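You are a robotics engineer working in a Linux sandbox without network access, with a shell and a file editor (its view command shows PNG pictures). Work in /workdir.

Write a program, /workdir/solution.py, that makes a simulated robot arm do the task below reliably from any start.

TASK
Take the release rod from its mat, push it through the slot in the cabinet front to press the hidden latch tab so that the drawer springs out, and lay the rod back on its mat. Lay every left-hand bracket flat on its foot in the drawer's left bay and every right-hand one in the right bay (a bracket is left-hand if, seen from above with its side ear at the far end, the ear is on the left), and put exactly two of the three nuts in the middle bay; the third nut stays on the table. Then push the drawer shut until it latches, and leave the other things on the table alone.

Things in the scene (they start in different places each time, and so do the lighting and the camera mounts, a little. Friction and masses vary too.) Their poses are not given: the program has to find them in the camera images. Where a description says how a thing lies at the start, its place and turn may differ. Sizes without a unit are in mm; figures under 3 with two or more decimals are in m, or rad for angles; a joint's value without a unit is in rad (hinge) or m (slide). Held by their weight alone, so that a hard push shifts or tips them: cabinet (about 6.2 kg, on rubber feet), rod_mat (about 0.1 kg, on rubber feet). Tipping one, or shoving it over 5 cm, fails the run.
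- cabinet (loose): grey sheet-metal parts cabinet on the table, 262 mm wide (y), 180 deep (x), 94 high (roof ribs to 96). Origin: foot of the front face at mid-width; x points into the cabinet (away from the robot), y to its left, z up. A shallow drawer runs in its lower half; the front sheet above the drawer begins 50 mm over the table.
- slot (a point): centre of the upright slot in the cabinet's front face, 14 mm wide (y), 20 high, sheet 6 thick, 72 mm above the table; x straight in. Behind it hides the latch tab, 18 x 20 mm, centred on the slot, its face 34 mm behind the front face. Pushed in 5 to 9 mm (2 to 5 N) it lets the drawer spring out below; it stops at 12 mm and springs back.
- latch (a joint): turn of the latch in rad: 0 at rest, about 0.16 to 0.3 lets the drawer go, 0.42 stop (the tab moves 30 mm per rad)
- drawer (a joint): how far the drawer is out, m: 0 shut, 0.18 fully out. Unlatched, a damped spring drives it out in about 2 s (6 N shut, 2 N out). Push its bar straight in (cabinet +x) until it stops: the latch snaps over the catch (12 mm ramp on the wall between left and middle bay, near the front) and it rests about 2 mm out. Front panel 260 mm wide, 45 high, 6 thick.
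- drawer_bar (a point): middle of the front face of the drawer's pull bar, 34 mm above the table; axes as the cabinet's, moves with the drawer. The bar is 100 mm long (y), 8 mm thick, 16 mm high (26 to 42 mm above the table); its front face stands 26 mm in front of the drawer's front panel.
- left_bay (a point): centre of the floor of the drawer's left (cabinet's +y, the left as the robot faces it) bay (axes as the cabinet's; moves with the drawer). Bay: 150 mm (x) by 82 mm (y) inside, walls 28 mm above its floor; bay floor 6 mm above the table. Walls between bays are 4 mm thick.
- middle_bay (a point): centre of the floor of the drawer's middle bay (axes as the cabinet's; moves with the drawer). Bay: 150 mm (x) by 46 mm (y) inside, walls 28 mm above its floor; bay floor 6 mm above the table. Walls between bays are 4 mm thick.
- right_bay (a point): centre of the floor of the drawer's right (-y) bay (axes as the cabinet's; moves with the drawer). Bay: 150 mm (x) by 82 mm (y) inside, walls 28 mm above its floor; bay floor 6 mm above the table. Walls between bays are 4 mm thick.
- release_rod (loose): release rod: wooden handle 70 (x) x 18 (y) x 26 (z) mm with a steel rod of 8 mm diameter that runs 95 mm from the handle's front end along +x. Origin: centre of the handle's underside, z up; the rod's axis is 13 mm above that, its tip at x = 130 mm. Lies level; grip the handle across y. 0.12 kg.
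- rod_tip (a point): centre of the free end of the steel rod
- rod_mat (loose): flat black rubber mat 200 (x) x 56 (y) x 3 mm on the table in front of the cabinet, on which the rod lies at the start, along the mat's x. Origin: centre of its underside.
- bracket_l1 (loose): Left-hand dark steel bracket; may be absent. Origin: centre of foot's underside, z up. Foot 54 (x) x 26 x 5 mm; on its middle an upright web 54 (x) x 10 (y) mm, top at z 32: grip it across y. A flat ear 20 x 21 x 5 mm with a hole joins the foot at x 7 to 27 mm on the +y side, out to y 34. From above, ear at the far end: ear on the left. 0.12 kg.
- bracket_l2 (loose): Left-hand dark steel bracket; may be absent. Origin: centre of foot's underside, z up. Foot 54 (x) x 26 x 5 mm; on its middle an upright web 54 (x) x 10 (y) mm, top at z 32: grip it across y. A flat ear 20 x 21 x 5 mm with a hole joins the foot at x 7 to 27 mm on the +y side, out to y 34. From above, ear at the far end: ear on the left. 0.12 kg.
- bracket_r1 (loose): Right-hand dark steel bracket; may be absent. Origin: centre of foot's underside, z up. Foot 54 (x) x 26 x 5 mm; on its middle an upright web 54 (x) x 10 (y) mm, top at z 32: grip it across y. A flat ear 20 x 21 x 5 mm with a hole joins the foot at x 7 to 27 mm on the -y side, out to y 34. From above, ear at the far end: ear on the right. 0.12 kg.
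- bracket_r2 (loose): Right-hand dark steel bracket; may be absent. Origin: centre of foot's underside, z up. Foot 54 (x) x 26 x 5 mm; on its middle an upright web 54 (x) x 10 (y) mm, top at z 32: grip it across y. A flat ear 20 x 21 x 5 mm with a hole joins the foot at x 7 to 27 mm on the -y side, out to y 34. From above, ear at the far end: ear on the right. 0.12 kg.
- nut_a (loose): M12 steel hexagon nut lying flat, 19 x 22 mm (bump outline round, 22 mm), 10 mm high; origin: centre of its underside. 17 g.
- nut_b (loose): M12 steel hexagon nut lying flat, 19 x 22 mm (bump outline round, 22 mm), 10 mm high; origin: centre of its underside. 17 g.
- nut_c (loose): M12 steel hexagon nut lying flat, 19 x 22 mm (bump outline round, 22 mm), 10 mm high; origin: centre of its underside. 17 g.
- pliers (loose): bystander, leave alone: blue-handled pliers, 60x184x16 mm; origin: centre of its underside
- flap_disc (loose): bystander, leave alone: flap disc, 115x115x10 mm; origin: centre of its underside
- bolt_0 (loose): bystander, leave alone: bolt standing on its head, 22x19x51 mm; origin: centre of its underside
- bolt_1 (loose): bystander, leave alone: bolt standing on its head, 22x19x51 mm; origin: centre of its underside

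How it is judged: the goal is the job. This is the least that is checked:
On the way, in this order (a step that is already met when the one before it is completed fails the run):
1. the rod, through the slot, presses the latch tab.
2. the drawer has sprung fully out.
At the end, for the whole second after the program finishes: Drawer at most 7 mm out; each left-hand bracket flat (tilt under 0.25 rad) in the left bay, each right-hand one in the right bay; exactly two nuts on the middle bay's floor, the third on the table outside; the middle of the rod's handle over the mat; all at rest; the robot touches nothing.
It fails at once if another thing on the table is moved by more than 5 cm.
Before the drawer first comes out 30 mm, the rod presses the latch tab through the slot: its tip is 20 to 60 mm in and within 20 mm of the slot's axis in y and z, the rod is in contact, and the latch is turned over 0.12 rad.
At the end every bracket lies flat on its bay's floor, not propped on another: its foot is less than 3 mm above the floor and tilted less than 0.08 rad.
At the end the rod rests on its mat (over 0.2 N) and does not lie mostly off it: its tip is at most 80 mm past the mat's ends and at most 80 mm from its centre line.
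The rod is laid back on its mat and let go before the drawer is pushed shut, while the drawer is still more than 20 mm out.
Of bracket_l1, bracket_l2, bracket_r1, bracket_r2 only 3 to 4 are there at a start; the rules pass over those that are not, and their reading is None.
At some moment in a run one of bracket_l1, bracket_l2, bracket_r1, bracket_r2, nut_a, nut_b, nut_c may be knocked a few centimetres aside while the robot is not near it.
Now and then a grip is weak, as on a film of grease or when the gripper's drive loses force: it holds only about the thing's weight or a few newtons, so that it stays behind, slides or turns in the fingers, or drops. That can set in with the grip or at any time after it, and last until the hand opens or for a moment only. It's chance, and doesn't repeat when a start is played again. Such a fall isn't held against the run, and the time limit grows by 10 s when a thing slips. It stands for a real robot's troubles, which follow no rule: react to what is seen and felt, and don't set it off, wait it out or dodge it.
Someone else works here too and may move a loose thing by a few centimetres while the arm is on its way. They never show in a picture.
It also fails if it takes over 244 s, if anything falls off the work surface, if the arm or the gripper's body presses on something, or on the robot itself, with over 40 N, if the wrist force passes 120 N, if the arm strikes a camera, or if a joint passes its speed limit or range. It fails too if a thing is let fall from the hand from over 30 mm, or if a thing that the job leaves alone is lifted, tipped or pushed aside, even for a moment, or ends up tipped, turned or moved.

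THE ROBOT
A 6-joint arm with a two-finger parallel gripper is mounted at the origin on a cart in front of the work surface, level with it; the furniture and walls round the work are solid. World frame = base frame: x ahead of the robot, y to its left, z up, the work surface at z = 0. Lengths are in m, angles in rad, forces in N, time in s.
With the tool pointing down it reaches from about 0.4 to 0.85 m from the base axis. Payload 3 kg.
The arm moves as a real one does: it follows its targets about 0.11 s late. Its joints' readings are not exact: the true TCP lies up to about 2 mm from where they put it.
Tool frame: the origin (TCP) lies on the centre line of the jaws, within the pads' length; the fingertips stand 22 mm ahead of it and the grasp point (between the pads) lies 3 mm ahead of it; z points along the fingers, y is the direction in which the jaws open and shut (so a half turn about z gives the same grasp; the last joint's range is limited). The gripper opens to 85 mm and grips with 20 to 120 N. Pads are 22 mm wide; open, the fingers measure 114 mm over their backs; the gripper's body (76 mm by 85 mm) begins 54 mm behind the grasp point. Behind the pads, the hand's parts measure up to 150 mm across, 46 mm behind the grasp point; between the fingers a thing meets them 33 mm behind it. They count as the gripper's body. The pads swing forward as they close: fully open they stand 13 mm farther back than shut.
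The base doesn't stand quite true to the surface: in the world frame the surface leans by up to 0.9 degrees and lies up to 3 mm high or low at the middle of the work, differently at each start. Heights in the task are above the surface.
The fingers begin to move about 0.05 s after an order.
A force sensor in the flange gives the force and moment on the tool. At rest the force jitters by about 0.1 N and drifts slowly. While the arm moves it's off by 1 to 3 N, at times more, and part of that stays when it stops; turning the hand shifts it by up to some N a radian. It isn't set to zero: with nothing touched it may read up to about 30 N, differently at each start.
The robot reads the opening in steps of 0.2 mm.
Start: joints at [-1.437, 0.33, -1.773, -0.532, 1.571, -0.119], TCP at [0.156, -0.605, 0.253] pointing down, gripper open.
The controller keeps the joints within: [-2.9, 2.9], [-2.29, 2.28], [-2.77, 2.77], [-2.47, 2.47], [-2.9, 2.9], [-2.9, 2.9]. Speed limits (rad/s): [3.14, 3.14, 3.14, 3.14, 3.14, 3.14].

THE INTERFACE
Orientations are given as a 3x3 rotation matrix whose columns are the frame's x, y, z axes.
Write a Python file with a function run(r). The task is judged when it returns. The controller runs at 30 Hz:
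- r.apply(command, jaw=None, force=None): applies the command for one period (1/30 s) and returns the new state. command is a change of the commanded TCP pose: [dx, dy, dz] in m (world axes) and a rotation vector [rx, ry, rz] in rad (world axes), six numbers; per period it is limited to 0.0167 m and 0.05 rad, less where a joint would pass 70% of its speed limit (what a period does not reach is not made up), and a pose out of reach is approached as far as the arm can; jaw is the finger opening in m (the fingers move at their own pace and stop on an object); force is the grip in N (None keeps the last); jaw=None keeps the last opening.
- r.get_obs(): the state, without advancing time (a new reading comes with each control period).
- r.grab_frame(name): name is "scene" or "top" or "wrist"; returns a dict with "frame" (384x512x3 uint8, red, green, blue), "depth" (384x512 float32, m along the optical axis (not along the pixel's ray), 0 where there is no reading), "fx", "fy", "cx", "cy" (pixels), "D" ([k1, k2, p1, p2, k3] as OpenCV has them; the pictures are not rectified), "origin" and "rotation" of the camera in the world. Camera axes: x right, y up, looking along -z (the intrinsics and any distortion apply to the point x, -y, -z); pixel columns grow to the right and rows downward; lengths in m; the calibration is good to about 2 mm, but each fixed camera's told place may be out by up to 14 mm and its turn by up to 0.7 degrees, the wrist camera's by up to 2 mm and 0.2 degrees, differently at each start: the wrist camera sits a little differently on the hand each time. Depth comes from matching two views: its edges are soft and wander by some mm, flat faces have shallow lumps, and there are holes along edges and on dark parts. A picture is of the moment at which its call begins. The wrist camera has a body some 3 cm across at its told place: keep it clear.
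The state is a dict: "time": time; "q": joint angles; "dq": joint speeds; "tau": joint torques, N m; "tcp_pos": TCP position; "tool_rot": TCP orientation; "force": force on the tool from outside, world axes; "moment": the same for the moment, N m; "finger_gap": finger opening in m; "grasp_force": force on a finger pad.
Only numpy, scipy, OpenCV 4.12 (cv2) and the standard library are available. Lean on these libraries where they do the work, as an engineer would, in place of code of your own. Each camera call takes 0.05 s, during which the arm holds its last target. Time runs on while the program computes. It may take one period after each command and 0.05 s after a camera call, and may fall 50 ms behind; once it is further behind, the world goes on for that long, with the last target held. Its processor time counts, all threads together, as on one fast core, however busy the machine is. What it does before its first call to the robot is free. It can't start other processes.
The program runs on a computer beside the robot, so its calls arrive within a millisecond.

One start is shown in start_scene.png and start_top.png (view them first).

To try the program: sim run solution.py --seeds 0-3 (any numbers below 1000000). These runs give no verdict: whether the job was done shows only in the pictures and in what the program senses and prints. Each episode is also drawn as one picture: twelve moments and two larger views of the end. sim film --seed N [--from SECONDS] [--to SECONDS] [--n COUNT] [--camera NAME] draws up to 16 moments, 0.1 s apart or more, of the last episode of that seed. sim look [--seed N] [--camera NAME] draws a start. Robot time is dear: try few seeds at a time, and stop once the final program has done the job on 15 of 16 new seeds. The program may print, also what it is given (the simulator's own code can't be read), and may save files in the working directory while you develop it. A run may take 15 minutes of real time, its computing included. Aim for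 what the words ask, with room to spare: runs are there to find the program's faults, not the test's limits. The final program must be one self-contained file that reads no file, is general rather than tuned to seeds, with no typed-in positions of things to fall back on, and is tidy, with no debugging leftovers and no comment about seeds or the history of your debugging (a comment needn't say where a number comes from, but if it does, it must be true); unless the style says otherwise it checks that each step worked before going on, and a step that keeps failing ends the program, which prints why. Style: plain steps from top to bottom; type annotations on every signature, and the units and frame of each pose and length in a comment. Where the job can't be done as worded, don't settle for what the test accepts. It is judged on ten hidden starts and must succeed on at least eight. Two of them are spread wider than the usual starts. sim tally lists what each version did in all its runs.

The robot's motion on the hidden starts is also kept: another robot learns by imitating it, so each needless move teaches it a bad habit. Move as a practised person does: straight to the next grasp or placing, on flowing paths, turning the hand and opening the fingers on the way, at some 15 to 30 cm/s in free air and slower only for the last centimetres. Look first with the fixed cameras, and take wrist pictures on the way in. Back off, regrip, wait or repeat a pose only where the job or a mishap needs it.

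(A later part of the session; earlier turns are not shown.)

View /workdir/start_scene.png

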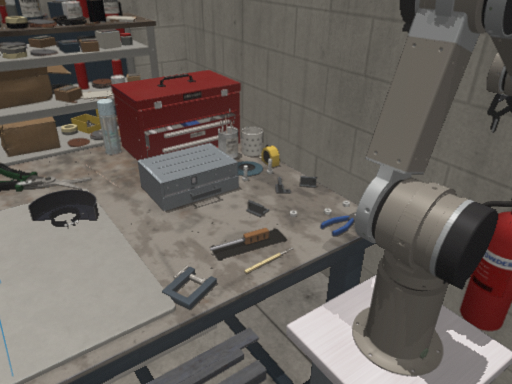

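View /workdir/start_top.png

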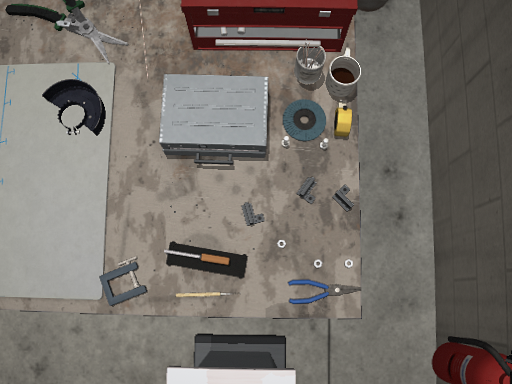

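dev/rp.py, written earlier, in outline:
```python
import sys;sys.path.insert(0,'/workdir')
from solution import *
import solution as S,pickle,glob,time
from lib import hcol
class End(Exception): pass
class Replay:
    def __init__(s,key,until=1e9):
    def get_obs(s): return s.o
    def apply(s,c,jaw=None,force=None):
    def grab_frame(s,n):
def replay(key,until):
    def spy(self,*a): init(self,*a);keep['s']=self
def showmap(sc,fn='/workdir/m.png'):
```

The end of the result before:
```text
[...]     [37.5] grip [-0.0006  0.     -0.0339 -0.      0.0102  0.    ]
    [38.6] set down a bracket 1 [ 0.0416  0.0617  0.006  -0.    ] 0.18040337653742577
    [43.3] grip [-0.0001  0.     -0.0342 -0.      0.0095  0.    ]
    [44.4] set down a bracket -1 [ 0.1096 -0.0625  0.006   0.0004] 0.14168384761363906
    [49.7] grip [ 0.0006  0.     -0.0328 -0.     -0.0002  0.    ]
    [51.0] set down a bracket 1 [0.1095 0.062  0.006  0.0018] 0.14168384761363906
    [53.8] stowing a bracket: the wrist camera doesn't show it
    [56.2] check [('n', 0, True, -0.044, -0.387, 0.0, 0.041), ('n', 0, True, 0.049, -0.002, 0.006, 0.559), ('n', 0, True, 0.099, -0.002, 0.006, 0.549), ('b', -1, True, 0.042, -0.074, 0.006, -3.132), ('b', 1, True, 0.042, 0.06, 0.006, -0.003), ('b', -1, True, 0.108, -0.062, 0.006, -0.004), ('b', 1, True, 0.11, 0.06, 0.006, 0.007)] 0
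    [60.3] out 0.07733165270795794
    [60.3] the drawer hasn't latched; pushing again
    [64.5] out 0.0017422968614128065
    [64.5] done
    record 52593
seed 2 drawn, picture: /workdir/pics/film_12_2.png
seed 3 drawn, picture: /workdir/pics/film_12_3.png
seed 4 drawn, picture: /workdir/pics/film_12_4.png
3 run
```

```bash
cd /workdir/dev; python3 -c "
from rp import *
S.print=lambda *a:None
for key in ('90707','63844','52593'):
    r=Replay(key);arm=Arm(r);picture=r.frames[0][2]
    points = View(picture, np.eye(4),None).points[::23]
    in_reach = (points[:, 0] > 0.3) & (np.hypot(points[:, 0], points[:, 1]) < 0.9)
    top = View(picture, plane_frame(fit_plane(points[in_reach], (0.05, 0.015, 0.006))[0]),None)
    print(key,[(p.kind[0],*p.pose[:2,3].round(3).tolist()) for p in spot_parts(top)])
    for g in clusters(top.where(between(top.z,0.013,0.2)&(top.points[:,0]>0.45)&(top.points[:,0]<0.72)&(top.points[:,1]<0)),20):
        p,l,w=oblong(g);print('   ',numbers(p)[:3],round(l,3),round(w,3),g[:,2].max(),len(g),np.median(top.hsv.reshape(-1,3)[top.pixels(g)[0],1]))
    log=r.log;t=np.array([o['time'] for c,j,o in log]);print([(round(a,1),round(b,2)) for a,b in zip(t[:-1].tolist(),np.diff(t).tolist()) if b>0.09])
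sc,r=replay('90707',2.2);showmap(sc,'../m2.png')
log,fr=pickle.load(open('/workdir/data/r_52593.pkl','rb'))
sheet('52593',[i for i,f in enumerate(fr) if f[1]['time']>42],hi=0,cols=4)
for c,j,o in log:
    if np.linalg.norm(o['force']-log[0][2]['force'])>35: print(round(o['time'],2),o['tcp_pos'],o['force'].round(1))
"
```

View /workdir/m.png

View /workdir/m2.png

```text
90707 [('b', 0.506, -0.287), ('b', 0.599, -0.195), ('b', 0.617, -0.105), ('b', 0.672, -0.258), ('n', 0.427, -0.083), ('n', 0.465, -0.22), ('n', 0.41, -0.268)]
    [ 0.5057 -0.2874  0.0224] 0.054 0.018 0.03328317 142 9.0
    [ 0.5987 -0.1954  0.0199] 0.047 0.015 0.027082264 99 8.0
    [ 0.6166 -0.1051  0.0212] 0.06 0.019 0.029566064 153 9.0
    [ 0.6717 -0.258   0.023 ] 0.054 0.02 0.030183738 149 9.0
    [ 0.7055 -0.0312  0.0714] 0.061 0.028 0.09221195 431 11.0
    [ 0.7158 -0.1086  0.0274] 0.016 0.008 0.04386926 34 16.5
[(10.5, 0.13)]
63844 [('b', 0.542, -0.134), ('b', 0.561, -0.245), ('b', 0.615, -0.044), ('n', 0.436, -0.113), ('n', 0.442, -0.211), ('n', 0.435, -0.302)]
    [ 0.5421 -0.1338  0.0205] 0.06 0.016 0.027116433 117 8.0
    [ 0.5611 -0.2454  0.0219] 0.054 0.016 0.028259844 133 8.0
    [ 0.6148 -0.0441  0.022 ] 0.051 0.014 0.029195176 98 8.0
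    [ 0.7    -0.0394  0.0837] 0.079 0.039 0.0956167 656 2.0
    [ 0.7111 -0.2553  0.0244] 0.018 0.017 0.038552333 50 12.0
[]
52593 [('b', 0.51, -0.247), ('b', 0.5, -0.035), ('b', 0.63, -0.115), ('b', 0.636, -0.239), ('n', 0.409, -0.194), ('n', 0.452, -0.135), ('n', 0.456, -0.277)]
    [ 0.51   -0.2474  0.022 ] 0.053 0.019 0.030094694 136 10.0
    [ 0.4995 -0.0353  0.0209] 0.051 0.017 0.026314547 119 10.0
    [ 0.6303 -0.1145  0.0201] 0.056 0.015 0.02774781 129 10.0
    [ 0.6355 -0.239   0.0231] 0.06 0.024 0.033569135 192 11.0
    [ 0.7071 -0.0237  0.0508] 0.047 0.026 0.09400426 318 6.0
    [ 0.7085 -0.2278  0.0254] 0.021 0.015 0.038689997 50 16.0
    [ 0.7085 -0.1219  0.0226] 0.019 0.018 0.035203215 53 13.0
[(2.1, 0.13), (53.7, 0.13)]
53.86 [ 0.7964 -0.25    0.0826] [-34.3  12.5  56.7]
53.89 [ 0.7966 -0.2501  0.0823] [-44.7  16.9  71.1]
53.92 [ 0.797  -0.2504  0.0821] [-48.3  19.6  79.2]
53.96 [ 0.7975 -0.2505  0.0819] [-48.8  19.1  81.1]
53.99 [ 0.7976 -0.2506  0.0819] [-53.4  20.9  82.2]
54.02 [ 0.7976 -0.2506  0.082 ] [-37.1  15.9  69.1]
54.06 [ 0.7977 -0.2505  0.0822] [-32.5  14.4  50.1]
63.86 [0.6786 0.0919 0.0521] [-37.7  -5.9  18.1]
63.89 [0.6786 0.0919 0.0521] [-38.   -6.1  18.7]
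63.92 [0.6786 0.0919 0.0521] [-37.8  -5.9  18.7]
63.96 [0.6786 0.0919 0.0521] [-37.9  -6.1  18.6]
63.99 [0.6786 0.0919 0.0521] [-37.8  -5.9  18.6]
```

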